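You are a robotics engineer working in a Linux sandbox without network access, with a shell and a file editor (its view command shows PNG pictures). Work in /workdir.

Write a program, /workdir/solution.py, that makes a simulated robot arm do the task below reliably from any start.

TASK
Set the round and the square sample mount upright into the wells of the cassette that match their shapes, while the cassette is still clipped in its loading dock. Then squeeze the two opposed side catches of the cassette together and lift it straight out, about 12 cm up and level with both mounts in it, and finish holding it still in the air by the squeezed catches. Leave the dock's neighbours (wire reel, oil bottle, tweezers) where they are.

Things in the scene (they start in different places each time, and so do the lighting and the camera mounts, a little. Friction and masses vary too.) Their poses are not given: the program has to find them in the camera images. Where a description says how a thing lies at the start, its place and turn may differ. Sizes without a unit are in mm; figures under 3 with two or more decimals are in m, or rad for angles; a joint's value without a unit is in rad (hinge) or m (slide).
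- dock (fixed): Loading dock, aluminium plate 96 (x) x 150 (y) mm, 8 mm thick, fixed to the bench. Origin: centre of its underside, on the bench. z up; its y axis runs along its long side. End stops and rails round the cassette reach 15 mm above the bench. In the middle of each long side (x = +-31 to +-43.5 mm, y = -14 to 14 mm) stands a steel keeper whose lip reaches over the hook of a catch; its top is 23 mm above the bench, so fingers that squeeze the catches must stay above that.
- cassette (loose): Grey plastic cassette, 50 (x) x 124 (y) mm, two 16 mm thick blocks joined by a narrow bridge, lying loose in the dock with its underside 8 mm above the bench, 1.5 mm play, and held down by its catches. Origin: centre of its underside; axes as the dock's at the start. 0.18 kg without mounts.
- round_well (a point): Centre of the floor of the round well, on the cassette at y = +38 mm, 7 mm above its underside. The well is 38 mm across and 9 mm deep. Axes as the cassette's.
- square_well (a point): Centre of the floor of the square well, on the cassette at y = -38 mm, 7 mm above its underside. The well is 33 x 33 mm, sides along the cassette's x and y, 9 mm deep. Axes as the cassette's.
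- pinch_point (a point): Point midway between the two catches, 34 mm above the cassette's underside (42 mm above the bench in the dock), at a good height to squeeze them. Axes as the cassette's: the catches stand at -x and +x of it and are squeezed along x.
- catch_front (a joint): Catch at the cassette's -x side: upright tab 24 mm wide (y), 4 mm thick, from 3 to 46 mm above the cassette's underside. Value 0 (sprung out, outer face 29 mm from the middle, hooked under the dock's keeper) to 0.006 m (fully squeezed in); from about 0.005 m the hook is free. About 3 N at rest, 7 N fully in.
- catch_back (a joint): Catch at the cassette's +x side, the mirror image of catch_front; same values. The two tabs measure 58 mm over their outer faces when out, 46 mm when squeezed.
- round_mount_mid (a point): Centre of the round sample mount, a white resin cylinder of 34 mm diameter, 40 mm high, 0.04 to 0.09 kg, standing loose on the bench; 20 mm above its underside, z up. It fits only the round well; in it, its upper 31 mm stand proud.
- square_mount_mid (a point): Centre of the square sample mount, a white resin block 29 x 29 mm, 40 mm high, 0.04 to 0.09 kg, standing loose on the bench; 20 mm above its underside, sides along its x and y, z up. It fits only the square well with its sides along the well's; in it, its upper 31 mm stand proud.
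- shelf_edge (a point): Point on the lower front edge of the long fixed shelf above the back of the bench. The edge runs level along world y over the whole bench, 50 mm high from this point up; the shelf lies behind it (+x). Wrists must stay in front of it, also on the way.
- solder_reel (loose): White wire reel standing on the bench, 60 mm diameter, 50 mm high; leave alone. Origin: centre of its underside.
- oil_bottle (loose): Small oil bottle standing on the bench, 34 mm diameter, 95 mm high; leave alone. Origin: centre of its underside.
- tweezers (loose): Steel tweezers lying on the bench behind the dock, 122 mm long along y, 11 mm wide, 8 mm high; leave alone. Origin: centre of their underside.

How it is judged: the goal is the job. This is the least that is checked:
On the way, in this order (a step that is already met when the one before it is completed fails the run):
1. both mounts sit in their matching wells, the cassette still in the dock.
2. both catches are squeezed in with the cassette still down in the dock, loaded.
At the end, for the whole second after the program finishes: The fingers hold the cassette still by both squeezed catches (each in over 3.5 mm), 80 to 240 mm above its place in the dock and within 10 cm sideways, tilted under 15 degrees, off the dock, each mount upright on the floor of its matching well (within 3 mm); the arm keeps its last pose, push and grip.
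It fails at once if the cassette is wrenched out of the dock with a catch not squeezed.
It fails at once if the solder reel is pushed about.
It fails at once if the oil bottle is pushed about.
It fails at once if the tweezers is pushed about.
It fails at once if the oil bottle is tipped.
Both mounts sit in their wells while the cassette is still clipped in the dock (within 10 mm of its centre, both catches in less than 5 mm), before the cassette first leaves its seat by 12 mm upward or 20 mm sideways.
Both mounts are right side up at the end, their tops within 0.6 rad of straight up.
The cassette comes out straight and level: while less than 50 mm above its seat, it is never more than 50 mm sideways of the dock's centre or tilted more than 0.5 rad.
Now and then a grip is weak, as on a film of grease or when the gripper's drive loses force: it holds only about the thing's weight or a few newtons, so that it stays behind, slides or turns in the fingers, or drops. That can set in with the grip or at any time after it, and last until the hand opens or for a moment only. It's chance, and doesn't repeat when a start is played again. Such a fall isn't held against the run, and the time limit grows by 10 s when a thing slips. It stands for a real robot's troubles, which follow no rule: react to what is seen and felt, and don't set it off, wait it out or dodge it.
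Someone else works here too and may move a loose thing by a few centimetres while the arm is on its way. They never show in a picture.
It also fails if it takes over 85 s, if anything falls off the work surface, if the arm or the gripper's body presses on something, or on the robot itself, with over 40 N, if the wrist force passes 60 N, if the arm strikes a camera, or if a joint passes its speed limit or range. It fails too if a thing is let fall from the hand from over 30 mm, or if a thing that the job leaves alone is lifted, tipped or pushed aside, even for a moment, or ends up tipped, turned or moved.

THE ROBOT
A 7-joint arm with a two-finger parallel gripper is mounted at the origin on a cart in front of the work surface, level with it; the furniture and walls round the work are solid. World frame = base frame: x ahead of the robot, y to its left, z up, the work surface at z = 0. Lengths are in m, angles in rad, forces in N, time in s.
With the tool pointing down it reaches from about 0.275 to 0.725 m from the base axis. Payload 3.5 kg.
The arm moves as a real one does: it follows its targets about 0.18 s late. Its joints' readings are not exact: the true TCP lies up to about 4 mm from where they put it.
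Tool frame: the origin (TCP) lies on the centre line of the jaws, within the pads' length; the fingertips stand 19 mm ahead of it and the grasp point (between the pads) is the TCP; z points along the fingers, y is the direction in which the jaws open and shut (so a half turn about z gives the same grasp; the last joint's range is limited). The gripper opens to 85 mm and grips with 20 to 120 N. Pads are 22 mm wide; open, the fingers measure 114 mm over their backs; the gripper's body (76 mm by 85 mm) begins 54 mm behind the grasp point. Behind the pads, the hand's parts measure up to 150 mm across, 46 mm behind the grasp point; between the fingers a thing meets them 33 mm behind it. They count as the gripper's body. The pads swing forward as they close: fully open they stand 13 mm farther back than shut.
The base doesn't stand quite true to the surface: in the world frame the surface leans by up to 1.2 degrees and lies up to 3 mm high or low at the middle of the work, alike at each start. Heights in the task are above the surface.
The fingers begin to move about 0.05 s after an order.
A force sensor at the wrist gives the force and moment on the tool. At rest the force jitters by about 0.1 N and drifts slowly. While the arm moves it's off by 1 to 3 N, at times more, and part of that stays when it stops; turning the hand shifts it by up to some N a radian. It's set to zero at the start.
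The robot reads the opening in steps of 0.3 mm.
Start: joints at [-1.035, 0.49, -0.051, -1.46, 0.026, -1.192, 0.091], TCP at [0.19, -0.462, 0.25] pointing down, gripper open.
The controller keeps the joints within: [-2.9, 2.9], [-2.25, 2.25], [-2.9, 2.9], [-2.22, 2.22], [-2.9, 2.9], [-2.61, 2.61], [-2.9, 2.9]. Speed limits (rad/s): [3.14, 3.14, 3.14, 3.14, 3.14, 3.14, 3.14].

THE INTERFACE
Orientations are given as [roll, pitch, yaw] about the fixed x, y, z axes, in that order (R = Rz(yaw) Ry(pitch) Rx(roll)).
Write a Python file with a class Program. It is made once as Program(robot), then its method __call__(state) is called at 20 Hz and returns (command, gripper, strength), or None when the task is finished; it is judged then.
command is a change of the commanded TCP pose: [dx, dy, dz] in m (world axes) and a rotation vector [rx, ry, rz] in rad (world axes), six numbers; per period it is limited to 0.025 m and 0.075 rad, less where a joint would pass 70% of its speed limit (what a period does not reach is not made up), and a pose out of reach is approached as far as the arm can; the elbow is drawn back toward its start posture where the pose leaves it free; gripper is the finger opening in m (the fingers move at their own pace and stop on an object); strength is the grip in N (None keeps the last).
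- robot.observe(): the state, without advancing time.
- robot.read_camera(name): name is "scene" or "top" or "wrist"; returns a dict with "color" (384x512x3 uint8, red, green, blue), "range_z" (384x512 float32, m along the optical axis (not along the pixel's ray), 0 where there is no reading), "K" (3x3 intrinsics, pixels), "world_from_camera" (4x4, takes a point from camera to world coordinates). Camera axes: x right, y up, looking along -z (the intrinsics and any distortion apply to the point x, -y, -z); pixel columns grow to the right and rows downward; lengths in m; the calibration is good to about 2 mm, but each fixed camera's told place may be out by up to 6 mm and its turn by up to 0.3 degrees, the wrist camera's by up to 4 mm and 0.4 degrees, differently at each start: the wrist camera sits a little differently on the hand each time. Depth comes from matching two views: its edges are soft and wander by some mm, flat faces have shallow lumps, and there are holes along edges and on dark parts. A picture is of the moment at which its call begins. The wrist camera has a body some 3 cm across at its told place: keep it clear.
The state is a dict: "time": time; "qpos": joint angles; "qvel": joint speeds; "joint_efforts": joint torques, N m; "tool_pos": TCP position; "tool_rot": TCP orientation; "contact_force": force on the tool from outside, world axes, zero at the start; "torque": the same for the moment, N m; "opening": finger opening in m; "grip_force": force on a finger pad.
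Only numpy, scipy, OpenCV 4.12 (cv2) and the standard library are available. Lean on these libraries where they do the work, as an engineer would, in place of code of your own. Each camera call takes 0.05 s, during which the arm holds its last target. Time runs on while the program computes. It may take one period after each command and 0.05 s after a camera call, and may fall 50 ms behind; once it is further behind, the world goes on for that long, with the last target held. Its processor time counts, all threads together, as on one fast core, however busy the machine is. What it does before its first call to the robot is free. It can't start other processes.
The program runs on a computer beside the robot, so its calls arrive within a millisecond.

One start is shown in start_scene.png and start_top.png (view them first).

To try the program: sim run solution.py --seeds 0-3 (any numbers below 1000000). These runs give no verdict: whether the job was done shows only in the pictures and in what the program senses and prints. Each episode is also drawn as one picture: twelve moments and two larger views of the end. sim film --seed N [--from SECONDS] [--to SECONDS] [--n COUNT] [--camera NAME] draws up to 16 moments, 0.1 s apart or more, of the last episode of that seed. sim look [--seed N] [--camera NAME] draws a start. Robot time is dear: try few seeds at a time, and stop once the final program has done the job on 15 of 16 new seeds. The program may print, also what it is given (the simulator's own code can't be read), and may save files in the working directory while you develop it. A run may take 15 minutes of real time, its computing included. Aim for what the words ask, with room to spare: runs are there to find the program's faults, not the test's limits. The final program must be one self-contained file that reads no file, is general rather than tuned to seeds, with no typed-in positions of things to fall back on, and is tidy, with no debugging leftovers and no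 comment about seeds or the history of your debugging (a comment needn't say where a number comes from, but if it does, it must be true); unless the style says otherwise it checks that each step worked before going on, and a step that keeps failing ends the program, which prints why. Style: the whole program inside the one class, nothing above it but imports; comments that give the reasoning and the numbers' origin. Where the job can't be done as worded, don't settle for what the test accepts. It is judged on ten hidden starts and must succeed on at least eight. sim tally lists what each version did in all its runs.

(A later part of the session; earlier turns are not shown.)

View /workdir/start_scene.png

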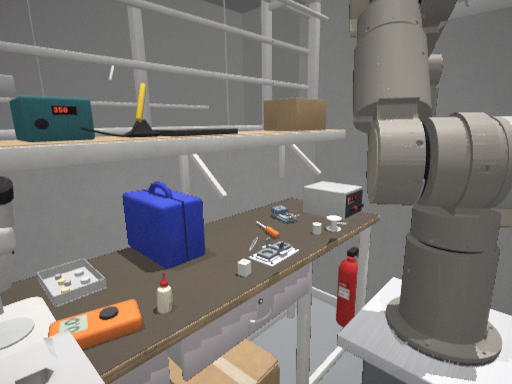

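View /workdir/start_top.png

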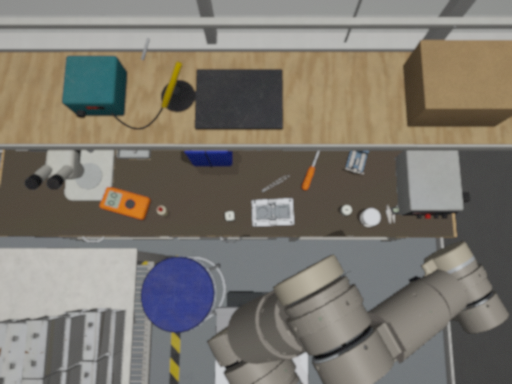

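```bash
cd /workdir; cat > solution.py <<'E'
from types import SimpleNamespace

import cv2
import numpy as np
from scipy.optimize import least_squares
from scipy.spatial.transform import Rotation


class Program:
    class Setback(Exception):
        """A step did not work; the message says why."""

    TICK = 0.05
    TRIES = 4

    WIDTH = {"round": 0.034, "square": 0.029}
    MOUNT_HEIGHT = 0.040
    WELL_Y = {"round": 0.038, "square": -0.038}
    WELL_FLOOR = 0.007
    CASSETTE_TOP = 0.016
    MAT = 0.002

    AXES = np.array([[0, 0, 1], [0, 1, 0], [0, 0, 1], [0, -1, 0], [0, 0, 1], [0, -1, 0], [0, 0, 1.0]])
    LINKS = np.array([[0, 0, 0.3447], [0, 0.1194, 0.4167], [0, 0, 0], [0, -0.0993, 0.3311],
                      [0, 0, 0], [0, -0.0761, 0.3421], [0, 0, 0]])
    JOINT_RANGE = np.array([2.9, 2.25, 2.9, 2.22, 2.9, 2.61, 2.9])
    ELBOW_PULL = 0.033 * np.array([0, 1, 1, 1, 1, 1, 0])

    CELL = 0.002
    MAP_CORNER = np.array([0.30, -0.70])
    MAP_SHAPE = (230, 700)

    def __init__(self, robot):
        self.robot = robot
        self.state = None
        self.bench = np.eye(4)
        self.target = None
        self.jaws, self.strength = 0.085, 50.0
        self.camera_shift = np.zeros(3)
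        self.heights = np.zeros(self.MAP_SHAPE, np.float32)
        self.mounts = {}
        self.seated = set()
        self.cassette = None
        self.load = None
        self.steps = self._job()

    def __call__(self, state):
        self.state = state
        try:
            command = next(self.steps)
        except StopIteration:
            return None
        except self.Setback as why:
            self._say(f"giving up: {why}")
            return None
        return command, self.jaws, self.strength

    def _say(self, text):
        print(f"{self.state['time']:5.1f} s  {text}")

    # ------------------------------------------------------------------ the job

    def _job(self):
        yield from self._survey()
        hand = self._tool()[:3, 3]
        for kind in sorted(self.mounts, key=lambda k: np.linalg.norm(self.mounts[k][:3, 3] - hand)):
            yield from self._persist(f"{kind} mount", lambda: self._seat_mount(kind))
        yield from self._persist("cassette", self._lift_cassette)
        self._say("done: holding the loaded cassette by its catches")

    def _persist(self, name, step):
        for _ in range(self.TRIES):
            try:
                return (yield from step())
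            except self.Setback as why:
                self._say(f"{name}: {why}")
            yield from self._let_go()
        raise self.Setback(f"the step '{name}' failed {self.TRIES} times")

    def _survey(self):
        self.home = np.array(self.state["qpos"])
        self.shelf_x = self._find_shelf()
        self.target = self._tool()
        shots = []
        for y in (-0.33, -0.11, 0.11, 0.33):
            yield from self._move(self._overlook(y))
            yield from self._settle()
            self.target = self._tool()
            shots.append(self._shoot())
        self._calibrate_camera(shots)
        self._level_bench(shots)
        self.target = self._tool()
        views = [self._interpret(shot) for shot in shots]
        self.cassette = self._find_cassette(views)
        sightings = [s for view in views for s in self._standing_mounts(view) if s.slant < 0.55]
        if not sightings:
            raise self.Setback("no mount is to be seen on the bench")
        square = max(sightings, key=lambda s: s.squareness)
        others = [s for s in sightings if self._apart(s.pose, square.pose) > 0.06]
        if not others:
            raise self.Setback("only one mount is to be seen on the bench")
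        self.mounts = {"square": square.pose, "round": min(others, key=lambda s: s.squareness).pose}

    def _overlook(self, y):
        return self._pose([self.shelf_x - 0.185, y, 0.19], pitch=-0.25) @ self._pose(roll=np.pi)

    def _seat_mount(self, kind):
        plan = yield from self._pick(kind)
        yield from self._insert(kind, plan)
        self.seated.add(kind)
        self._say(f"{kind} mount is in its well")

    def _pick(self, kind):
        width = self.WIDTH[kind]
        for _ in range(self.TRIES):
            planned_for = self.mounts[kind]
            plan = self._plan_transfer(kind)
            self.jaws = width + 0.026
            yield from self._travel(self._off_shelf(self._raised(plan.pick, 0.075)))
            self._relocate(kind, (yield from self._look()))
            if self._apart(planned_for, self.mounts[kind]) > 0.008:
                continue
            plan = self._plan_transfer(kind, near=plan.pick)
            planned_for = self.mounts[kind]
            yield from self._move(self._raised(plan.pick, 0.034))
            self._relocate(kind, (yield from self._look()))
            if self._apart(planned_for, self.mounts[kind]) < 0.004:
                break
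        else:
            raise self.Setback("it does not stay in one place")
        grasp = plan.pick.copy()
        grasp[:3, 3] += self.mounts[kind][:3, 3] - planned_for[:3, 3]
        yield from self._move(grasp, speed=0.05, limit=6.0)
        yield from self._settle()
        yield from self._grip(0.0, 50.0)
        if abs(self.state["opening"] - width) > 0.003:
            raise self.Setback(f"the fingers shut to {self.state['opening'] * 1e3:.1f} mm")
        self._erase(self.heights, self.mounts[kind])
        self._take_load(kind, np.linalg.inv(self._tool()) @ self.mounts[kind])
        return plan

    def _insert(self, kind, plan):
        def hand_at_well():
            return self._well(kind) @ self._pose(yaw=plan.turn) @ np.linalg.inv(self.load.pose)

        place = hand_at_well()
        stand_off = self._raised(place, 0.055)
        stand_off[:2, 3] -= 0.05 * place[:2, 0]
        yield from self._travel(self._off_shelf(stand_off))
        view = yield from self._look()
        self.cassette = self._fit_cassette(view, self.cassette).pose
        self.load.pose = self._fit_held(view)
        place = hand_at_well()
        yield from self._travel(self._raised(place, 0.015), margin=0.005, berth=0.004)
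        yield from self._home_in(self._raised(place, 0.015))
        yield from self._lower(self._raised(place, -0.002))
        short = self._tool()[2, 3] - place[2, 3]
        if short > 0.004:
            raise self.Setback(f"it stopped {short * 1e3:.1f} mm above the well's floor")
        self.mounts[kind] = self._tool() @ self.load.pose
        self.load = None
        yield from self._grip(self.WIDTH[kind] + 0.02)
        yield from self._move(self._raised(self.target, 0.05))
        view = yield from self._look()
        if not self._is_seated(kind, view):
            raise self.Setback("it is not upright on the floor of its well")

    def _lift_cassette(self):
        self.jaws = 0.076
        pinch = self._plan_pinch()
        over = self._raised(self.cassette @ pinch, 0.06)
        over[:2, 3] -= 0.03 * over[:2, 0]
        yield from self._travel(self._off_shelf(over))
        view = yield from self._look()
        self.cassette = self._fit_cassette(view, self.cassette).pose
        for kind in self.WIDTH:
            if not self._is_seated(kind, view):
                raise self.Setback(f"the {kind} mount is not in its well")
        grasp = self.cassette @ pinch
        yield from self._move(self._raised(grasp, 0.03))
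        yield from self._move(grasp, speed=0.05, limit=6.0)
        yield from self._home_in(grasp)
        yield from self._grip(0.0, 70.0)
        if abs(self.state["opening"] - 0.046) > 0.0015:
            raise self.Setback(f"the catches shut to {self.state['opening'] * 1e3:.1f} mm, not 46")
        self._take_load("cassette", np.linalg.inv(self._tool()) @ self.cassette)
        yield from self._move(self._raised(grasp, 0.02), speed=0.025, limit=12.0)
        yield from self._move(self._raised(grasp, 0.12), speed=0.08)
        yield from self._settle()
        self._check_load(look=True)

    def _let_go(self):
        if self.load is not None:
            load, self.load = self.load, None
            if self.state["opening"] > 0.02:
                rest = self.cassette if load.kind == "cassette" else self.mounts[load.kind]
                yield from self._lower(self._raised(rest @ np.linalg.inv(load.pose), -0.002))
        yield from self._grip(0.076)
        if self.target[2, 3] < 0.11:
            yield from self._move(self._raised(self.target, 0.11 - self.target[2, 3]), limit=30.0)

    # ------------------------------------------------------------------ poses

    @staticmethod
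    def _pose(xyz=(0, 0, 0), roll=0.0, pitch=0.0, yaw=0.0):
        pose = np.eye(4)
        pose[:3, :3] = Rotation.from_euler("xyz", [roll, pitch, yaw]).as_matrix()
        pose[:3, 3] = xyz
        return pose

    @staticmethod
    def _raised(pose, height):
        pose = pose.copy()
        pose[..., 2, 3] += height
        return pose

    @staticmethod
    def _apart(a, b):
        return np.linalg.norm(a[:2, 3] - b[:2, 3])

    @staticmethod
    def _within(pose, points):
        return (points - pose[:3, 3].astype(points.dtype)) @ pose[:3, :3].astype(points.dtype)

    def _tool(self, state=None):
        state = state or self.state
        return np.linalg.inv(self.bench) @ self._pose(state["tool_pos"], *state["tool_rot"])

    def _well(self, kind):
        return self.cassette @ self._pose([0, self.WELL_Y[kind], self.WELL_FLOOR + self.MOUNT_HEIGHT / 2])

    @staticmethod
    def _unpack(pose):
        axis = np.cross([0, 0, -1.0], pose[:3, 2])
        tilt = axis * np.arccos(np.clip(-pose[2, 2], -1, 1)) / max(np.linalg.norm(axis), 1e-9)
        ahead = Rotation.from_rotvec(-tilt).apply(pose[:3, 0])
        return np.r_[pose[:3, 3], tilt[:2], np.arctan2(ahead[1], ahead[0])]

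    def _path(self, start, goal, share, bow=0.0):
        a, b = self._unpack(start), self._unpack(goal)
        v = a + np.outer(share, b - a)
        zero = np.zeros(len(v))
        tilt = Rotation.from_rotvec(np.c_[v[:, 3], v[:, 4] - bow * np.sin(np.pi * share), zero])
        poses = np.tile(np.eye(4), (len(v), 1, 1))
        poses[:, :3, :3] = (tilt * Rotation.from_euler("xyz", np.c_[zero + np.pi, zero, v[:, 5]])).as_matrix()
        poses[:, :3, 3] = v[:, :3]
        return poses

    # ------------------------------------------------------------------ the arm and the shelf

    def _arm(self, q):
        turns = Rotation.from_rotvec((q[:, :, None] * self.AXES).reshape(-1, 3)).as_matrix().reshape(-1, 7, 3, 3)
        frame, point, axes, origins = np.eye(3), np.zeros((len(q), 3)), [], []
        for i in range(7):
            frame = frame @ turns[:, i]
            axes.append(frame @ self.AXES[i])
            origins.append(point)
            point = point + frame @ self.LINKS[i]
        axes, origins = np.stack(axes, 1), np.stack(origins, 1)
        jacobian = np.concatenate([np.cross(axes, point[:, None] - origins), axes], 2).transpose(0, 2, 1)
        side = -axes[:, 5, 0]
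        reach = (point[:, 0] - self.LINKS[5, 2] * frame[:, 0, 2]
                 + np.maximum(0.145 * side, -0.033 * side) + 0.051 * np.sqrt(1 - side ** 2))
        return point, frame * [-1, -1, 1], jacobian, self.shelf_x - reach

    def _follow(self, q, poses, ticks):
        point, frame, jacobian, _ = self._arm(q)
        poses = self.bench @ poses
        turn = Rotation.from_matrix(poses[:, :3, :3] @ frame.transpose(0, 2, 1)).as_rotvec()
        error = np.c_[poses[:, :3, 3] - point, turn][..., None]
        pull = (ticks * self.ELBOW_PULL * (self.home - q))[..., None]
        across = jacobian.transpose(0, 2, 1)
        step = pull + across @ np.linalg.solve(jacobian @ across + 1e-5 * np.eye(6), error - jacobian @ pull)
        return q + step[..., 0] / np.maximum(1, np.abs(step).max(1) / 0.4)

    def _shelf_gap(self, poses):
        q = np.tile(self.home, (len(poses), 1))
        q[:, 0] = np.arctan2(poses[:, 1, 3], poses[:, 0, 3])
        q[:, 6] = q[:, 0] - np.arctan2(-poses[:, 0, 1] + poses[:, 1, 0], poses[:, 0, 0] - poses[:, 1, 1]) * 0
        q[:, 6] = q[:, 0] - np.arctan2(poses[:, 0, 1] + poses[:, 1, 0], poses[:, 0, 0] - poses[:, 1, 1])
        for ticks in [15] * 14 + [0] * 2:
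            q = self._follow(q, poses, ticks)
        point, _, _, gap = self._arm(q)
        reached = np.linalg.norm(point - (self.bench @ poses)[:, :3, 3], axis=1) < 0.002
        in_range = (np.abs(q) < self.JOINT_RANGE - 0.2).all(1) & (q[:, 5] < -0.2)
        return np.where(reached & in_range, gap, -1.0)

    def _off_shelf(self, pose):
        pose = pose.copy()
        pose[0, 3] -= np.clip(0.025 - self._shelf_gap(pose[None])[0], 0, 0.04)
        return pose

    def _shelf_safe_timing(self, goal, duration):
        share = self._ease(30)
        bows = np.array([0.0, 0.08, 0.16, 0.24, 0.32])
        paths = np.stack([self._path(self.target, goal, share, bow) for bow in bows], 1)
        for duration in duration * np.array([1.0, 1.4, 2.0]):
            q = np.tile(self.state["qpos"], (len(bows), 1))
            gaps = [self._arm(q)[3]]
            for poses in paths:
                q = self._follow(q, poses, duration / self.TICK / len(share))
                gaps.append(self._arm(q)[3])
            least = np.min(gaps, 0)
            enough = least > min(0.015, gaps[0][0] - 0.002, self._shelf_gap(goal[None])[0] - 0.005)
            if enough.any():
                return duration, bows[enough.argmax()]
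        return duration, bows[least.argmax()]

    # ------------------------------------------------------------------ moving

    @staticmethod
    def _ease(count):
        t = np.arange(1, count + 1) / count
        return t ** 3 * (10 - 15 * t + 6 * t ** 2)

    def _command(self, pose):
        shift = pose[:3, 3] - self.target[:3, 3]
        turn = Rotation.from_matrix(pose[:3, :3] @ self.target[:3, :3].T).as_rotvec()
        self.target = pose
        yield np.r_[self.bench[:3, :3] @ shift, self.bench[:3, :3] @ turn]
        self._check_load()

    def _move(self, goal, speed=0.22, limit=15.0):
        change = self._unpack(goal) - self._unpack(self.target)
        distance, angle = np.linalg.norm(change[:3]), np.linalg.norm(change[3:])
        duration, bow = max(distance / speed, 2.0 * np.sqrt(distance), angle / 0.72, 0.15), 0.0
        if angle > 0.1:
            duration, bow = self._shelf_safe_timing(goal, duration)
        rest = np.array(self.state["contact_force"])
        for pose in self._path(self.target, goal, self._ease(int(np.ceil(duration / self.TICK))), bow):
            yield from self._command(pose)
            push = np.linalg.norm(self.state["contact_force"] - rest)
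            if push > limit:
                yield from self._halt()
                raise self.Setback(f"the hand met something ({push:.0f} N)")

    def _halt(self):
        here = self.target.copy()
        here[:3, 3] = self._tool()[:3, 3]
        yield from self._command(here)

    def _travel(self, goal, margin=0.015, berth=0.016):
        poses = self._path(self.target, goal, np.linspace(0, 1, 40))
        sunk = self._sinkage(poses, self._hand_points(self.jaws if self.load is None else self.state["opening"], self.load),
                             self._grown(self.heights, berth))
        level = (poses[:, 2, 3] + sunk).max() + margin
        rise, drop = max(level - self.target[2, 3], 0), max(level - goal[2, 3], 0)
        if rise > 0.002:
            yield from self._move(self._raised(self.target, rise))
        yield from self._move(self._raised(goal, drop if drop > 0.002 else 0))
        if drop > 0.002:
            yield from self._move(goal)

    def _settle(self):
        for tick in range(16):
            before = self._tool()
            yield from self._command(self.target)
            if tick >= 3 and np.abs(self._tool() - before)[:3].max() < 0.0003:
                return

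    def _home_in(self, goal):
        yield from self._settle()
        trimmed = self.target.copy()
        trimmed[:3, 3] += np.clip(goal[:3, 3] - self._tool()[:3, 3], -0.003, 0.003)
        self.trim = trimmed[:3, 3] - goal[:3, 3]
        yield from self._command(trimmed)

    def _lower(self, goal):
        rest = self.state["contact_force"][2]
        for _ in range(200):
            if self.state["contact_force"][2] - rest > 4.0:
                yield from self._halt()
                return True
            if self._tool()[2, 3] < goal[2, 3] + 0.0007:
                return False
            left = self.target[2, 3] - goal[2, 3]
            yield from self._command(self._raised(self.target, -np.clip(left, 0, np.clip(0.05 * left, 0.0006, 0.005))))
        return False

    def _grip(self, opening, strength=None):
        self.jaws, self.strength = opening, strength or self.strength
        still = 0
        for tick in range(40):
            before = self.state["opening"]
            yield from self._command(self.target)
            still = still + 1 if abs(self.state["opening"] - before) < 0.0004 else 0
            if tick >= 4 and still >= 3:
                return

    # ------------------------------------------------------------------ watching the load

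    def _take_load(self, kind, pose):
        shot = self._shoot()
        local = self._within(pose, self._in_hand(shot))
        if kind == "cassette":
            on_it = (np.abs(local[..., 0]) < 0.018) & (np.abs(local[..., 1]) < 0.06) & (local[..., 2] > 0.012)
        else:
            on_it = (self._mount_distance(kind, local) < 0.003) & (np.abs(local[..., 1]) < 0.008) & (local[..., 2] > -0.012)
        on_it &= self._flat(shot)
        self.load = SimpleNamespace(kind=kind, pose=pose, opening=self.state["opening"], pixels=on_it,
                                    depth=shot.depth[on_it], checked=self.state["time"])

    def _check_load(self, look=False):
        load = self.load
        if load is None:
            return
        if abs(self.state["opening"] - load.opening) > 0.002:
            raise self.Setback(f"the grip gave way (opening {self.state['opening'] * 1e3:.1f} mm)")
        if look or self.state["time"] - load.checked > 0.29:
            load.checked = self.state["time"]
            depth = self.robot.read_camera("wrist")["range_z"][load.pixels]
            load.slip = np.percentile(np.abs(depth - load.depth)[depth > 0], 70)
            if load.slip > 0.003:
                raise self.Setback(f"it slipped {load.slip * 1e3:.1f} mm in the fingers")

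    # ------------------------------------------------------------------ planning grasps

    def _hand_points(self, opening, load=None):
        def grid(*spans):
            sides = [np.linspace(a, b, int(np.ceil((b - a) / 0.007)) + 1) for a, b in spans]
            return np.stack(np.meshgrid(*sides), -1).reshape(-1, 3)

        half, tip = opening / 2, 0.019 - 0.013 * (opening / 0.085) ** 3
        finger = np.vstack([grid((-0.011, 0.011), (half, half + 0.0145), (tip - 0.04, tip)),
                            grid((-0.014, 0.014), (half, half + 0.024), (tip - 0.04,) * 2),
                            grid((-0.019, 0.019), (half, max(half + 0.033, 0.065)), (tip - 0.052,) * 2)])
        parts = [finger, finger * [1, -1, 1],
                 grid((-0.038, 0.038), (-0.043, 0.043), (-0.054, -0.054)),
                 grid((0.05, 0.092), (-0.02, 0.045), (-0.104, -0.104))]
        if load is not None:
            block = grid((-0.017, 0.017), (-0.017, 0.017), (-0.02, 0.02))
            block = block * [self.WIDTH[load.kind] / 0.034, self.WIDTH[load.kind] / 0.034, 1]
            block = block[self._mount_distance(load.kind, block) < 0.001]
            parts.append(block @ load.pose[:3, :3].T + load.pose[:3, 3])
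        return np.vstack(parts)

    def _cells(self, points):
        cells = np.rint((points[..., :2] - self.MAP_CORNER) / self.CELL).astype(int)
        cells = np.clip(cells, 0, np.array(self.MAP_SHAPE) - 1)
        return cells[..., 0], cells[..., 1]

    def _grown(self, heights, berth):
        size = 2 * round(berth / self.CELL) + 1
        tall = cv2.dilate(np.where(heights > 0.062, np.maximum(heights, 0.098), 0), self._disc(size + 8))
        return np.maximum(cv2.dilate(heights, self._disc(size)), tall)

    @staticmethod
    def _disc(size):
        return cv2.getStructuringElement(cv2.MORPH_ELLIPSE, (size, size))

    def _sinkage(self, poses, hand, heights):
        points = hand @ poses[:, :3, :3].transpose(0, 2, 1) + poses[:, None, :3, 3]
        return (heights[self._cells(points)] - points[..., 2]).max(1)

    def _erase(self, heights, mount):
        row, column = self._cells(mount[:3, 3])
        patch = cv2.circle(np.zeros(self.MAP_SHAPE, np.uint8), (int(column), int(row)), 14, 1, -1)
        heights[(patch > 0) & (heights < mount[2, 3] + 0.027)] = 0

    def _cost(self, poses, opening, heights):
        gap = self._shelf_gap(poses)
        cost = np.where(gap > 0.003, 4 * np.clip(1 - gap / 0.03, 0, None) ** 2, np.inf)
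        hand = self._hand_points(opening)
        for berth, price in ((0.002, np.inf), (0.006, 3.0), (0.010, 1.0), (0.016, 0.4)):
            cost += np.where(self._sinkage(poses, hand, self._grown(heights, berth)) > -0.002, price, 0)
        return cost + 1.5 * np.arccos(np.clip(-poses[:, 2, 2], -1, 1))

    def _plan_transfer(self, kind, near=None):
        turns = np.arange(0, 2 * np.pi, np.pi / 12 if kind == "round" else np.pi / 2)
        leans = np.linspace(-0.5, 0.5, 11)
        grips = np.array([self._pose([0, 0, 0.016], pitch=lean) @ self._pose(roll=np.pi) for lean in leans])
        options = np.array([self._pose(yaw=turn) for turn in turns])[:, None] @ grips
        picks, places = self.mounts[kind] @ options, self._well(kind) @ options
        heights = self.heights.copy()
        self._erase(heights, self.mounts[kind])
        pick_cost = self._cost(picks.reshape(-1, 4, 4), self.WIDTH[kind] + 0.026, heights).reshape(len(turns), -1)
        place_cost = self._cost(places.reshape(-1, 4, 4), self.WIDTH[kind] + 0.02, heights).reshape(len(turns), -1)
        place_cost += np.abs(np.cos(turns))[:, None] * 2
        pick_yaw, place_yaw = (np.arctan2(p[..., 1, 0], p[..., 0, 0]) for p in (picks, places))
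        now = self._unpack(self.target)[5]
        total = (pick_cost + (0.2 if near is None else 1.0) * np.abs(pick_yaw - now))[:, None] + place_cost[None] \
            + 0.2 * np.abs(pick_yaw[:, None] - place_yaw[None])
        if not np.isfinite(total.min()):
            raise self.Setback("no grasp keeps clear of the shelf and the neighbours")
        i, j, k = np.unravel_index(total.argmin(), total.shape)
        self.mounts[kind] = self.mounts[kind] @ self._pose(yaw=turns[i])
        return SimpleNamespace(pick=picks[i, k], turn=turns[j], cost=total.min())

    def _plan_pinch(self):
        options = np.array([self._pose([0, 0, 0.036 + 0.008 * abs(lean)], pitch=lean, yaw=yaw) @ self._pose(roll=np.pi)
                            for yaw in (-np.pi / 2, np.pi / 2) for lean in np.linspace(-0.3, 0.3, 7)])
        poses = self.cassette @ options
        gap = self._shelf_gap(poses)
        cost = 4 * np.clip(1 - gap / 0.025, 0, None) ** 2 + 3 * np.arccos(np.clip(-poses[:, 2, 2], -1, 1))
        cost += 0.2 * np.abs(np.arctan2(poses[:, 1, 0], poses[:, 0, 0]) - self._unpack(self.target)[5])
        if gap[cost.argmin()] < 0:
            raise self.Setback("the catches cannot be reached with the wrist in front of the shelf")
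        return options[cost.argmin()]

    # ------------------------------------------------------------------ seeing

    @staticmethod
    def _back_project(depth, intrinsics, camera):
        rows, columns = np.indices(depth.shape, np.float32)
        (fx, _, cx), (_, fy, cy) = intrinsics[:2].tolist()
        rays = cv2.merge([(columns - cx) / fx * depth, (cy - rows) / fy * depth, -depth])
        return cv2.transform(rays, camera[:3])

    def _find_shelf(self):
        picture = self.robot.read_camera("scene")
        points = self._back_project(picture["range_z"], picture["K"], picture["world_from_camera"])
        x, y, z = points[picture["range_z"] > 0].T
        x = x[(x > 0.35) & (np.abs(y) < 0.3) & (z > 0.25) & (z < 0.6)]
        if len(x) < 200:
            raise self.Setback("the shelf is not to be seen")
        return float(np.median(x[x < np.percentile(x, 2) + 0.01]))

    def _shoot(self):
        state = self.robot.observe()
        picture = self.robot.read_camera("wrist")
        mounting = np.linalg.inv(self._pose(state["tool_pos"], *state["tool_rot"])) @ picture["world_from_camera"]
        return SimpleNamespace(state=state, mounting=mounting, K=picture["K"], color=picture["color"],
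                               depth=cv2.medianBlur(picture["range_z"], 3))

    def _in_hand(self, shot):
        return self._back_project(shot.depth, shot.K, self._pose(self.camera_shift) @ shot.mounting)

    @staticmethod
    def _flat(shot):
        step = cv2.morphologyEx(shot.depth, cv2.MORPH_GRADIENT, np.ones((3, 3), np.uint8))
        return (shot.depth > 0) & (step < 5 * shot.depth / shot.K[0, 0])

    def _calibrate_camera(self, shots):
        points = np.vstack([self._in_hand(shot)[shot.depth > 0] for shot in shots])
        x, y, z = points[points[:, 2] < 0.02].T
        pad = (z > -0.025) & (z < -0.003)
        dy = np.mean([np.median(y[pad & (np.abs(x) < 0.006) & (side * y > 0)]) for side in (-1, 1)])
        dx = np.median(x[pad & (np.abs(y - dy - 0.046) < 0.0017)]) - 0.011
        link = (np.abs(y - dy - 0.058) < 0.002) & (np.abs(x - dx) < 0.005) & (np.abs(z + 0.048) < 0.012)
        shift = -np.array([dx, dy, np.median(z[link]) + 0.0488])
        self.camera_shift = np.where(np.abs(shift) < 0.006, shift, 0)

    def _fit_plane(self, points, band):
        points = points[(np.abs(points[:, 2]) < band) & (points[:, 0] > self.MAP_CORNER[0])].astype(float)
        if len(points) < 200:
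            raise self.Setback("the bench is not to be seen")
        for _ in range(6):
            terms = np.c_[points[:, :2], np.ones(len(points))]
            plane = np.linalg.lstsq(terms, points[:, 2], rcond=None)[0]
            miss = points[:, 2] - terms @ plane
            points = points[np.abs(miss) < 2.2 * miss.std()]
        return plane

    def _level_bench(self, shots):
        clouds = [cv2.transform(self._in_hand(s), self._tool(s.state)[:3])[::4, ::4].reshape(-1, 3) for s in shots]
        slope_x, slope_y, height = self._fit_plane(np.vstack(clouds), 0.02)
        self.bench = self._pose([0, 0, height - self.MAT], roll=slope_y, pitch=-slope_x)

    def _look(self):
        yield from self._settle()
        return self._interpret(self._shoot())

    def _interpret(self, shot):
        tool, in_hand = self._tool(shot.state), self._in_hand(shot)
        x, y, z = cv2.split(in_hand)
        own = (shot.depth > 0) & (np.abs(x) < 0.045) & (np.abs(y) < 0.09) & (z < 0.021)
        if self.load is not None:
            own |= np.linalg.norm(in_hand - self.load.pose[:3, 3].astype(np.float32), axis=2) < 0.032
        clear = cv2.dilate(own.astype(np.uint8), np.ones((11, 11), np.uint8)) == 0
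        solid = clear & self._flat(shot)
        rough = cv2.transform(in_hand, self._raised(tool, -self.MAT)[:3])
        slope_x, slope_y, height = self._fit_plane(rough[solid][::16], 0.005)
        floor = slope_x * tool[0, 3] + slope_y * tool[1, 3] + height
        tool[:3, :3] = self._pose(roll=-slope_y, pitch=slope_x)[:3, :3] @ tool[:3, :3]
        view = SimpleNamespace(shot=shot, in_hand=in_hand, points=cv2.transform(in_hand, tool[:3]), floor=floor,
                               clear=clear, solid=solid, camera=tool @ self._pose(self.camera_shift) @ shot.mounting)
        self._update_map(view)
        return view

    def _update_map(self, view):
        rows, columns = np.nonzero(self.heights > 0.006)
        tops = np.c_[np.c_[rows, columns] * self.CELL + self.MAP_CORNER, self.heights[rows, columns] + view.floor]
        ahead = self._within(view.camera, tops) * [1, -1, -1]
        u, v = np.rint(ahead @ view.shot.K[:2].T / np.maximum(ahead[:, 2:], 1e-3)).astype(int).T
        nearest = np.pad(cv2.erode(view.shot.depth, np.ones((5, 5), np.uint8)), 1)
        seen = nearest[np.clip(v + 1, 0, len(nearest) - 1), np.clip(u + 1, 0, nearest.shape[1] - 1)]
        gone = (seen > ahead[:, 2] + 0.008) & (ahead[:, 2] > 0.05)
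        self.heights[rows[gone], columns[gone]] = 0
        points = view.points[view.solid & (view.points[..., 2] > view.floor + 0.005)]
        points = points[(points[:, 0] > self.MAP_CORNER[0]) & (points[:, 2] < 0.3)]
        np.maximum.at(self.heights, self._cells(points), points[:, 2] - np.float32(view.floor))

    @staticmethod
    def _box_distance(points, half):
        outside = np.abs(points) - half
        return np.linalg.norm(np.maximum(outside, 0), axis=-1) + np.minimum(outside.max(-1), 0)

    def _mount_distance(self, kind, points):
        half = [self.WIDTH[kind] / 2, self.MOUNT_HEIGHT / 2]
        if kind == "square":
            return self._box_distance(points, [half[0]] + half)
        return self._box_distance(np.stack([np.hypot(points[..., 0], points[..., 1]), points[..., 2]], -1), half)

    def _section_distance(self, xy, filled=()):
        distance = self._box_distance(np.abs(xy) - [0, 0.038], [0.025, 0.024])
        wells = {"round": np.linalg.norm(xy - [0, self.WELL_Y["round"]], axis=-1) - 0.019,
                 "square": self._box_distance(xy - [0, self.WELL_Y["square"]], 0.0165)}
        for kind in wells.keys() - set(filled):
            distance = np.maximum(distance, -wells[kind])
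        return distance

    def _find_cassette(self, views):
        offsets = np.stack(np.meshgrid(*[np.arange(-45, 46) * self.CELL] * 2, indexing="ij"), -1)
        heights = np.pad(np.minimum(self.heights, 0.03), ((45, 45), (0, 0)))
        best = (np.inf,)
        for yaw in np.arange(-np.pi / 2, np.pi / 2, np.pi / 30):
            xy = offsets @ self._pose(yaw=yaw)[:2, :2]
            model = np.select([self._box_distance(xy, [0.043, 0.012]) < 0, self._section_distance(xy) < 0,
                               self._box_distance(xy, [0.029, 0.066]) < 0, self._box_distance(xy, [0.048, 0.075]) < 0],
                              [0.026, 0.024, 0.015, 0.008]).astype(np.float32)
            misfit, _, (column, row), _ = cv2.minMaxLoc(cv2.matchTemplate(heights, model, cv2.TM_SQDIFF))
            best = min(best, (misfit, row, column + 45, yaw))
        centre = np.r_[np.array(best[1:3]) * self.CELL + self.MAP_CORNER, 0.008]
        view = min(views, key=lambda v: np.linalg.norm(v.camera[:3, 3] - centre))
        fits = [self._fit_cassette(view, self._pose(centre, yaw=best[3] + flip)) for flip in (0, np.pi)]
        return min(fits, key=lambda fit: fit.miss).pose

    def _fit_cassette(self, view, guess):
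        local = self._within(guess, view.points)
        near = view.solid & (np.abs(local[..., 0]) < 0.03) & (np.abs(local[..., 1]) < 0.07)
        face = local[near]
        face = face[(self._section_distance(face[:, :2]) < -0.002) & (np.abs(face[:, 2] - self.CASSETTE_TOP) < 0.005), 2]
        if len(face) < 100:
            raise self.Setback("the cassette is not where it was")
        top = float(np.median(face))
        above = np.ascontiguousarray(local[..., 2] - (top - 0.0045))
        usable = view.clear & (view.shot.depth > 0)
        usable &= cv2.dilate(np.where(usable, above, 0), np.ones((9, 9), np.uint8)) < 0.009
        edge = []
        for a, b in ((np.s_[1:], np.s_[:-1]), (np.s_[:, 1:], np.s_[:, :-1])):
            crossed = usable[a] & usable[b] & (above[a] * above[b] < 0)
            share = (above[a][crossed] / (above[a][crossed] - above[b][crossed]))[:, None]
            edge.append(local[a][crossed] * (1 - share) + local[b][crossed] * share)
        edge = np.vstack(edge).astype(float)
        edge = edge[(np.abs(edge[:, 0]) < 0.032) & (np.abs(np.abs(edge[:, 1]) - 0.043) < 0.025)]
        if len(edge) < 100:
            raise self.Setback("too little of the cassette's outline is in view")
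        eye = self._within(guess, view.camera[:3, 3])
        rays = np.stack([edge, edge + (eye - edge) * 0.0045 / (eye[2] - edge[:, 2:])])[..., :2]

        def misses(p):
            turn = np.array([[np.cos(p[2]), -np.sin(p[2])], [np.sin(p[2]), np.cos(p[2])]])
            return self._section_distance((rays - p[:2]) @ turn).min(0)

        p = np.zeros(3)
        for scale in (0.003, 0.001):
            p = least_squares(misses, p, loss="cauchy", f_scale=scale, x_scale=[1, 1, 25], ftol=1e-4).x
        miss = np.minimum(np.abs(misses(p)), 0.003).mean()
        return SimpleNamespace(pose=guess @ self._pose([p[0], p[1], top - self.CASSETTE_TOP], yaw=p[2]), miss=miss, n=len(edge))

    def _standing_mounts(self, view, base=0.0):
        above = view.points[..., 2] - (view.floor + base)
        raised = (view.shot.depth > 0) & view.clear & (above > self.MOUNT_HEIGHT - 0.006)
        count, labels, boxes, _ = cv2.connectedComponentsWithStats(raised.astype(np.uint8))
        hidden = cv2.dilate(np.pad(~view.clear[2:-2, 2:-2], 2, constant_values=True).astype(np.uint8), self._disc(3)) > 0
        for label in range(1, count):
            if not 250 < boxes[label, cv2.CC_STAT_AREA] < 9000:
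                continue
            blob = labels == label
            top = np.median(above[blob])
            face = view.points[blob & (above > top - 0.004)].astype(float)
            if hidden[blob].any() or abs(top - self.MOUNT_HEIGHT) > 0.004 or above[blob].max() > top + 0.005:
                continue
            outline = cv2.convexHull((face[:, :2] * 1e3).astype(np.float32))
            moments = cv2.moments(outline)
            centre = np.array([moments["m10"], moments["m01"]]) / moments["m00"] * 1e-3
            spokes = (face[:, :2] - centre) @ [1, 1j]
            corners = -np.mean(spokes ** 4) / np.mean(np.abs(spokes) ** 4)
            if not 600 < moments["m00"] < 1250 or np.abs(spokes).max() > 0.026:
                continue
            pose = self._pose([*centre, view.floor + base + top - self.MOUNT_HEIGHT / 2], yaw=np.angle(corners) / 4)
            sight = view.camera[:3, 3] - pose[:3, 3]
            yield SimpleNamespace(pose=pose, squareness=abs(corners), area=moments["m00"],
                                  slant=np.arccos(sight[2] / np.linalg.norm(sight)))

    def _relocate(self, kind, view):
        sightings = [s for s in self._standing_mounts(view) if (s.squareness > 0.17) == (kind == "square")]
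        if not sightings:
            raise self.Setback("it is not where it was")
        known = self.mounts[kind]
        pose = min(sightings, key=lambda s: self._apart(s.pose, known)).pose
        turn = Rotation.from_matrix(known[:3, :3].T @ pose[:3, :3]).as_rotvec()[2]
        turn = (turn + np.pi / 4) % (np.pi / 2) - np.pi / 4 if kind == "square" else 0.0
        pose[:3, :3] = (known @ self._pose(yaw=turn))[:3, :3]
        self.mounts[kind] = pose

    def _fit_held(self, view):
        load = self.load
        points = view.in_hand[view.shot.depth > 0]
        points = points[(np.abs(points[:, 1]) < 0.008) & (np.linalg.norm(points - load.pose[:3, 3], axis=1) < 0.034)][::2]
        if len(points) < 200:
            raise self.Setback("it is not to be seen in the fingers")
        centre, lean = load.pose[:3, 3], np.arctan2(load.pose[0, 2], load.pose[2, 2])

        def pose(p):
            return self._pose([p[0], 0, p[1]], pitch=p[2]) @ self._pose(yaw=np.pi)

        def misses(p):
            return self._mount_distance(load.kind, self._within(pose(p), points.astype(float)))

        p = np.array([centre[0], centre[2], lean])
        for scale in (0.002, 0.0005):
            p = least_squares(misses, p, loss="cauchy", f_scale=scale, x_scale=[1, 1, 50], ftol=1e-4).x
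        return pose(p)

    def _is_seated(self, kind, view):
        local = self._within(self._well(kind), view.points[view.solid])
        face = local[(np.hypot(local[:, 0], local[:, 1]) < 0.011) & (local[:, 2] > 0), 2]
        return len(face) > 50 and np.percentile(np.abs(face - self.MOUNT_HEIGHT / 2), 80) < 0.0025
E
cat > devtail.py <<'E'


import pickle, time as _t
Base = Program
class Program(Base):
    def __init__(s, robot):
        super().__init__(robot); s.log=[]; s.shots=[]; s.n=None; s.mingap=1
        np.set_printoptions(precision=2,suppress=True,linewidth=150)
    def __call__(s, st):
        if s.n is None: s.n=int(s.robot.read_camera('top')['world_from_camera'][0,3]*1e7)%100000; print('id',s.n)
        try: r=super().__call__(st)
        except Exception:
            import traceback; print(traceback.format_exc()); r=None
        g=s._arm(np.array(st['qpos'])[None])[3][0]
        if g<s.mingap: s.mingap,s.tg=g,st['time']
        s.log.append(dict(st,target=s.target,tool=s._tool(),gap=g,slip=getattr(s.load,'slip',None)))
        if r is None:
            print('min gap %.1f at %.1f shelf %.4f'%(s.mingap*1e3,s.tg,s.shelf_x),'shift',s.camera_shift*1e3)
            pickle.dump(dict(log=s.log,shots=s.shots,bench=s.bench,shift=s.camera_shift,cassette=s.cassette,mounts=s.mounts,heights=s.heights,shelf=s.shelf_x),open('d/r_%d.pkl'%s.n,'wb'))
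        return r
    def _shoot(s):
        x=super()._shoot(); x.load=None if s.load is None else (s.load.kind,s.load.pose.copy()); x.cassette=s.cassette; s.shots.append(x); return x
    def _fit_cassette(s,v,g):
        f=super()._fit_cassette(v,g); s._say(f'  cassette {f.pose[:3,3]*1e3} yaw {np.degrees(np.arctan2(f.pose[1,0],f.pose[0,0])):.1f} miss {f.miss*1e3:.2f} floor {v.floor*1e3:.1f}'); return f
    def _fit_held(s,v):
        p=super()._fit_held(v); o=s.load.pose; s._say(f'  held {p[:3,3]*1e3} was {o[:3,3]*1e3} pitch {np.degrees(np.arctan2(p[0,2],-p[2,2])):.1f} was {np.degrees(np.arctan2(o[0,2],-o[2,2])):.1f}'); return p
    def _relocate(s,k,v):
        r=super()._relocate(k,v); s._say(f'  {k} at {s.mounts[k][:3,3]*1e3} '+str([(round(x.squareness,2),round(x.area)) for x in s._standing_mounts(v)]).replace('np.float64','')); return r
    def _plan_transfer(s,k,*a,**kw):
        t=_t.process_time();p=super()._plan_transfer(k,*a,**kw); s._say(f'  plan {k} {s._unpack(p.pick)} gap {s._shelf_gap(p.pick[None])*1e3} cpu {_t.process_time()-t:.2f}'); return p
    def _is_seated(s,k,v):
        r=super()._is_seated(k,v)
        o=[(np.linalg.inv(s._well(k))@x.pose)[:3,3]*1e3 for x in s._standing_mounts(v,0.015)]
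        s._say(f'  seated {k} {r} {[x for x in o if abs(x).max()<20]}'); return r
    def _lower(s,g,*a,**kw):
        r=yield from super()._lower(g,*a,**kw); s._say(f'  lower touched {r} left {(s._tool()[:3,3]-g[:3,3])*1e3}'); return r
E
cat > mk.sh <<'E'
cat solution.py devtail.py $2 > dev.py; sim run dev.py --seeds $1
E
cat > off.py <<'E'
import pickle,glob,time,numpy as np
from solution import *
np.set_printoptions(precision=3,suppress=True,linewidth=150)
class Rb:
    def observe(s): return s.st
    def read_camera(s,n): return s.c
rb=Rb();xs=[]
for f in sorted(glob.glob('d/s_*')):
    rb.c=pickle.load(open(f,'rb'))['scene'];xs.append(Program(rb)._find_shelf())
print(np.array(xs),np.mean(xs),np.std(xs))
for f in sorted(glob.glob('d/v_*')):
    p=Program(rb);shots=[];t=time.process_time()
    for s in pickle.load(open(f,'rb')):
        rb.st=s['st'];rb.c=s['wrist'];shots.append(p._shoot())
    p.state=rb.st;p.shelf_x=.619;p.home=np.array([-1.035, 0.49, -0.051, -1.46, 0.026, -1.192, 0.091])
    p._calibrate_camera(shots);p._level_bench(shots);p.target=p._tool();vs=[p._interpret(s) for s in shots];t1=time.process_time()
    print(f,p.camera_shift*1e3,[round(v.floor*1e3,1).item() for v in vs],t1-t)
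    p.cassette=p._find_cassette(vs);print(p.cassette[:3,3],np.arctan2(p.cassette[1,0],p.cassette[0,0]),time.process_time()-t1)
    v=min(vs,key=lambda v:p._apart(v.camera,p.cassette));print([p._fit_cassette(v,p.cassette@p._pose(yaw=a)).miss*1e3 for a in (0,np.pi)])
    for v in vs:
        for s in p._standing_mounts(v):
            k='square' if s.squareness>.17 else 'round';p.mounts[k]=s.pose;t=time.process_time();pl=p._plan_transfer(k)
            print('  ',s.pose[:3,3],np.array([s.squareness,s.area,s.slant]),p._unpack(pl.pick)[3:],p._shelf_gap(pl.pick[None]),np.array([pl.turn,pl.cost,time.process_time()-t]))
    print(p._unpack(p.cassette@p._plan_pinch()))
log,sh=pickle.load(open('d/e1.pkl','rb'));p.bench=np.eye(4)
for s in sh: print(p._arm(s['st']['qpos'][None])[3],p._shelf_gap(p._tool(s['st'])[None]))
E
OMP_NUM_THREADS=1 python3 off.py
```

```text
[0.621 0.619 0.621 0.623 0.62  0.627 0.62  0.618 0.622 0.626 0.617 0.622 0.623 0.616 0.618 0.62  0.622 0.624 0.621 0.623 0.618 0.619 0.621 0.618] 0.6208107322454453 0.002701606169182923
d/v_23956.pkl [-0.365  0.124 -0.03 ] [-0.1, 0.1, 0.0, -0.4] 0.7024472000000004
[0.528 0.04  0.008] 0.011300571646795397 0.6345447979999999
[np.float64(0.5210571638814161), np.float64(1.0186998327047554)]
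   [ 0.582 -0.313  0.02 ] [  0.451 789.143   0.359] [-0.253 -0.31  -0.683] [0.035] [4.712 1.512 0.111]
   [ 0.582 -0.315  0.02 ] [  0.375 906.697   0.604] [-0.244 -0.317 -0.657] [0.035] [4.712 1.512 0.089]
   [0.545 0.31  0.02 ] [  0.049 952.777   0.644] [-0.05  -0.087 -0.52 ] [0.044] [4.712 1.012 0.383]
   [0.524 0.323 0.02 ] [  0.036 770.091   0.183] [ 0.198  0.025 -1.446] [0.027] [4.712 1.758 0.23 ]
[ 0.528  0.04   0.044 -0.     0.    -1.559]
d/v_48579.pkl [-1.652  0.287  0.087] [-0.7, -0.1, 0.2, 0.2] 0.4541041040000007
[0.542 0.074 0.008] -0.3713349515001253 0.5702715419999995
[np.float64(0.49465043807710835), np.float64(1.063929818451395)]
   [ 0.442 -0.277  0.019] [  0.265 758.651   0.239] [-0.    -0.     0.303] [0.063] [1.571 1.64  0.112]
   [ 0.441 -0.278  0.02 ] [  0.356 855.107   0.445] [-0.    -0.     0.304] [0.063] [1.571 1.64  0.134]
   [0.469 0.258 0.02 ] [  0.031 862.403   0.502] [ 0.157 -0.124  0.902] [0.135] [1.571 1.24  0.25 ]
   [0.468 0.256 0.02 ] [  0.101 827.21    0.167] [ 0.186 -0.075  1.189] [0.12] [1.571 1.24  0.237]
[ 0.542  0.074  0.044 -0.    -0.     1.199]
d/v_73750.pkl [ 0.609  2.185 -0.611] [-0.1, 0.1, 0.0, -0.4] 0.26600774500000046
[0.515 0.06  0.008] -0.40149302713710155 0.5487328329999999
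[np.float64(0.6701851979862988), np.float64(1.143623984827234)]
   [ 0.483 -0.349  0.019] [  0.404 719.089   0.034] [-0.     0.    -0.113] [0.023] [1.571 0.87  0.113]
   [ 0.48  -0.351  0.02 ] [  0.311 864.23    0.609] [-0.     0.    -0.116] [0.026] [1.571 0.762 0.116]
   [0.493 0.27  0.02 ] [  0.024 874.706   0.536] [ 0.2    0.012 -1.512] [0.066] [4.712 1.394 0.24 ]
   [0.492 0.269 0.019] [  0.069 743.064   0.139] [ 0.198 -0.029  1.426] [0.082] [1.571 1.337 0.233]
[ 0.515  0.06   0.044 -0.    -0.     1.169]
d/v_82527.pkl [ 0.659 -0.459 -1.48 ] [-0.4, 0.0, 0.2, 0.0] 0.26757363400000056
[ 0.516 -0.022  0.008] 0.12896176758716763 0.5824127449999992
[np.float64(0.5863652487099026), np.float64(1.0637528080004703)]
   [ 0.489 -0.266  0.019] [  0.024 804.739   0.259] [-0.     0.    -1.348] [0.026] [4.712 0.759 0.22 ]
   [ 0.489 -0.266  0.02 ] [  0.103 815.515   0.413] [-0.     0.    -1.399] [0.026] [4.712 0.754 0.238]
   [0.514 0.226 0.02 ] [  0.366 841.055   0.432] [-0.     0.    -0.604] [0.047] [4.712 0.688 0.109]
   [0.514 0.226 0.02 ] [  0.345 773.666   0.295] [-0.     0.    -0.617] [0.047] [4.712 0.688 0.093]
[ 0.516 -0.022  0.044 -0.     0.    -1.442]
d/v_92331.pkl [ 0.499 -0.175  2.79 ] [-0.4, -0.0, 0.2, 0.0] 0.20392645999999992
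[ 0.48  -0.074  0.008] -0.35200310119581 0.5796356560000007
[np.float64(0.5927326079788144), np.float64(1.1279925940674729)]
   [ 0.551 -0.28   0.019] [  0.076 811.03    0.327] [-0.043 -0.195 -0.215] [0.023] [1.571 1.541 0.261]
   [ 0.55  -0.281  0.02 ] [  0.076 854.613   0.502] [-0.052 -0.193 -0.263] [0.024] [1.571 1.511 0.256]
   [0.543 0.318 0.02 ] [  0.372 837.377   0.664] [-0.013 -0.099 -0.128] [0.05] [1.571 0.995 0.098]
   [0.542 0.317 0.02 ] [  0.331 753.33    0.234] [-0.012 -0.099 -0.123] [0.051] [1.571 0.993 0.104]
[ 0.48  -0.074  0.044 -0.    -0.     1.219]
[0.099] [0.098]
[0.106] [0.107]
[0.107] [0.107]
[0.096] [0.095]
[0.105] [0.105]
[0.108] [0.109]
[0.103] [0.102]
[0.105] [0.09]
[0.107] [0.104]
[0.123] [0.124]
[0.131] [0.128]
```

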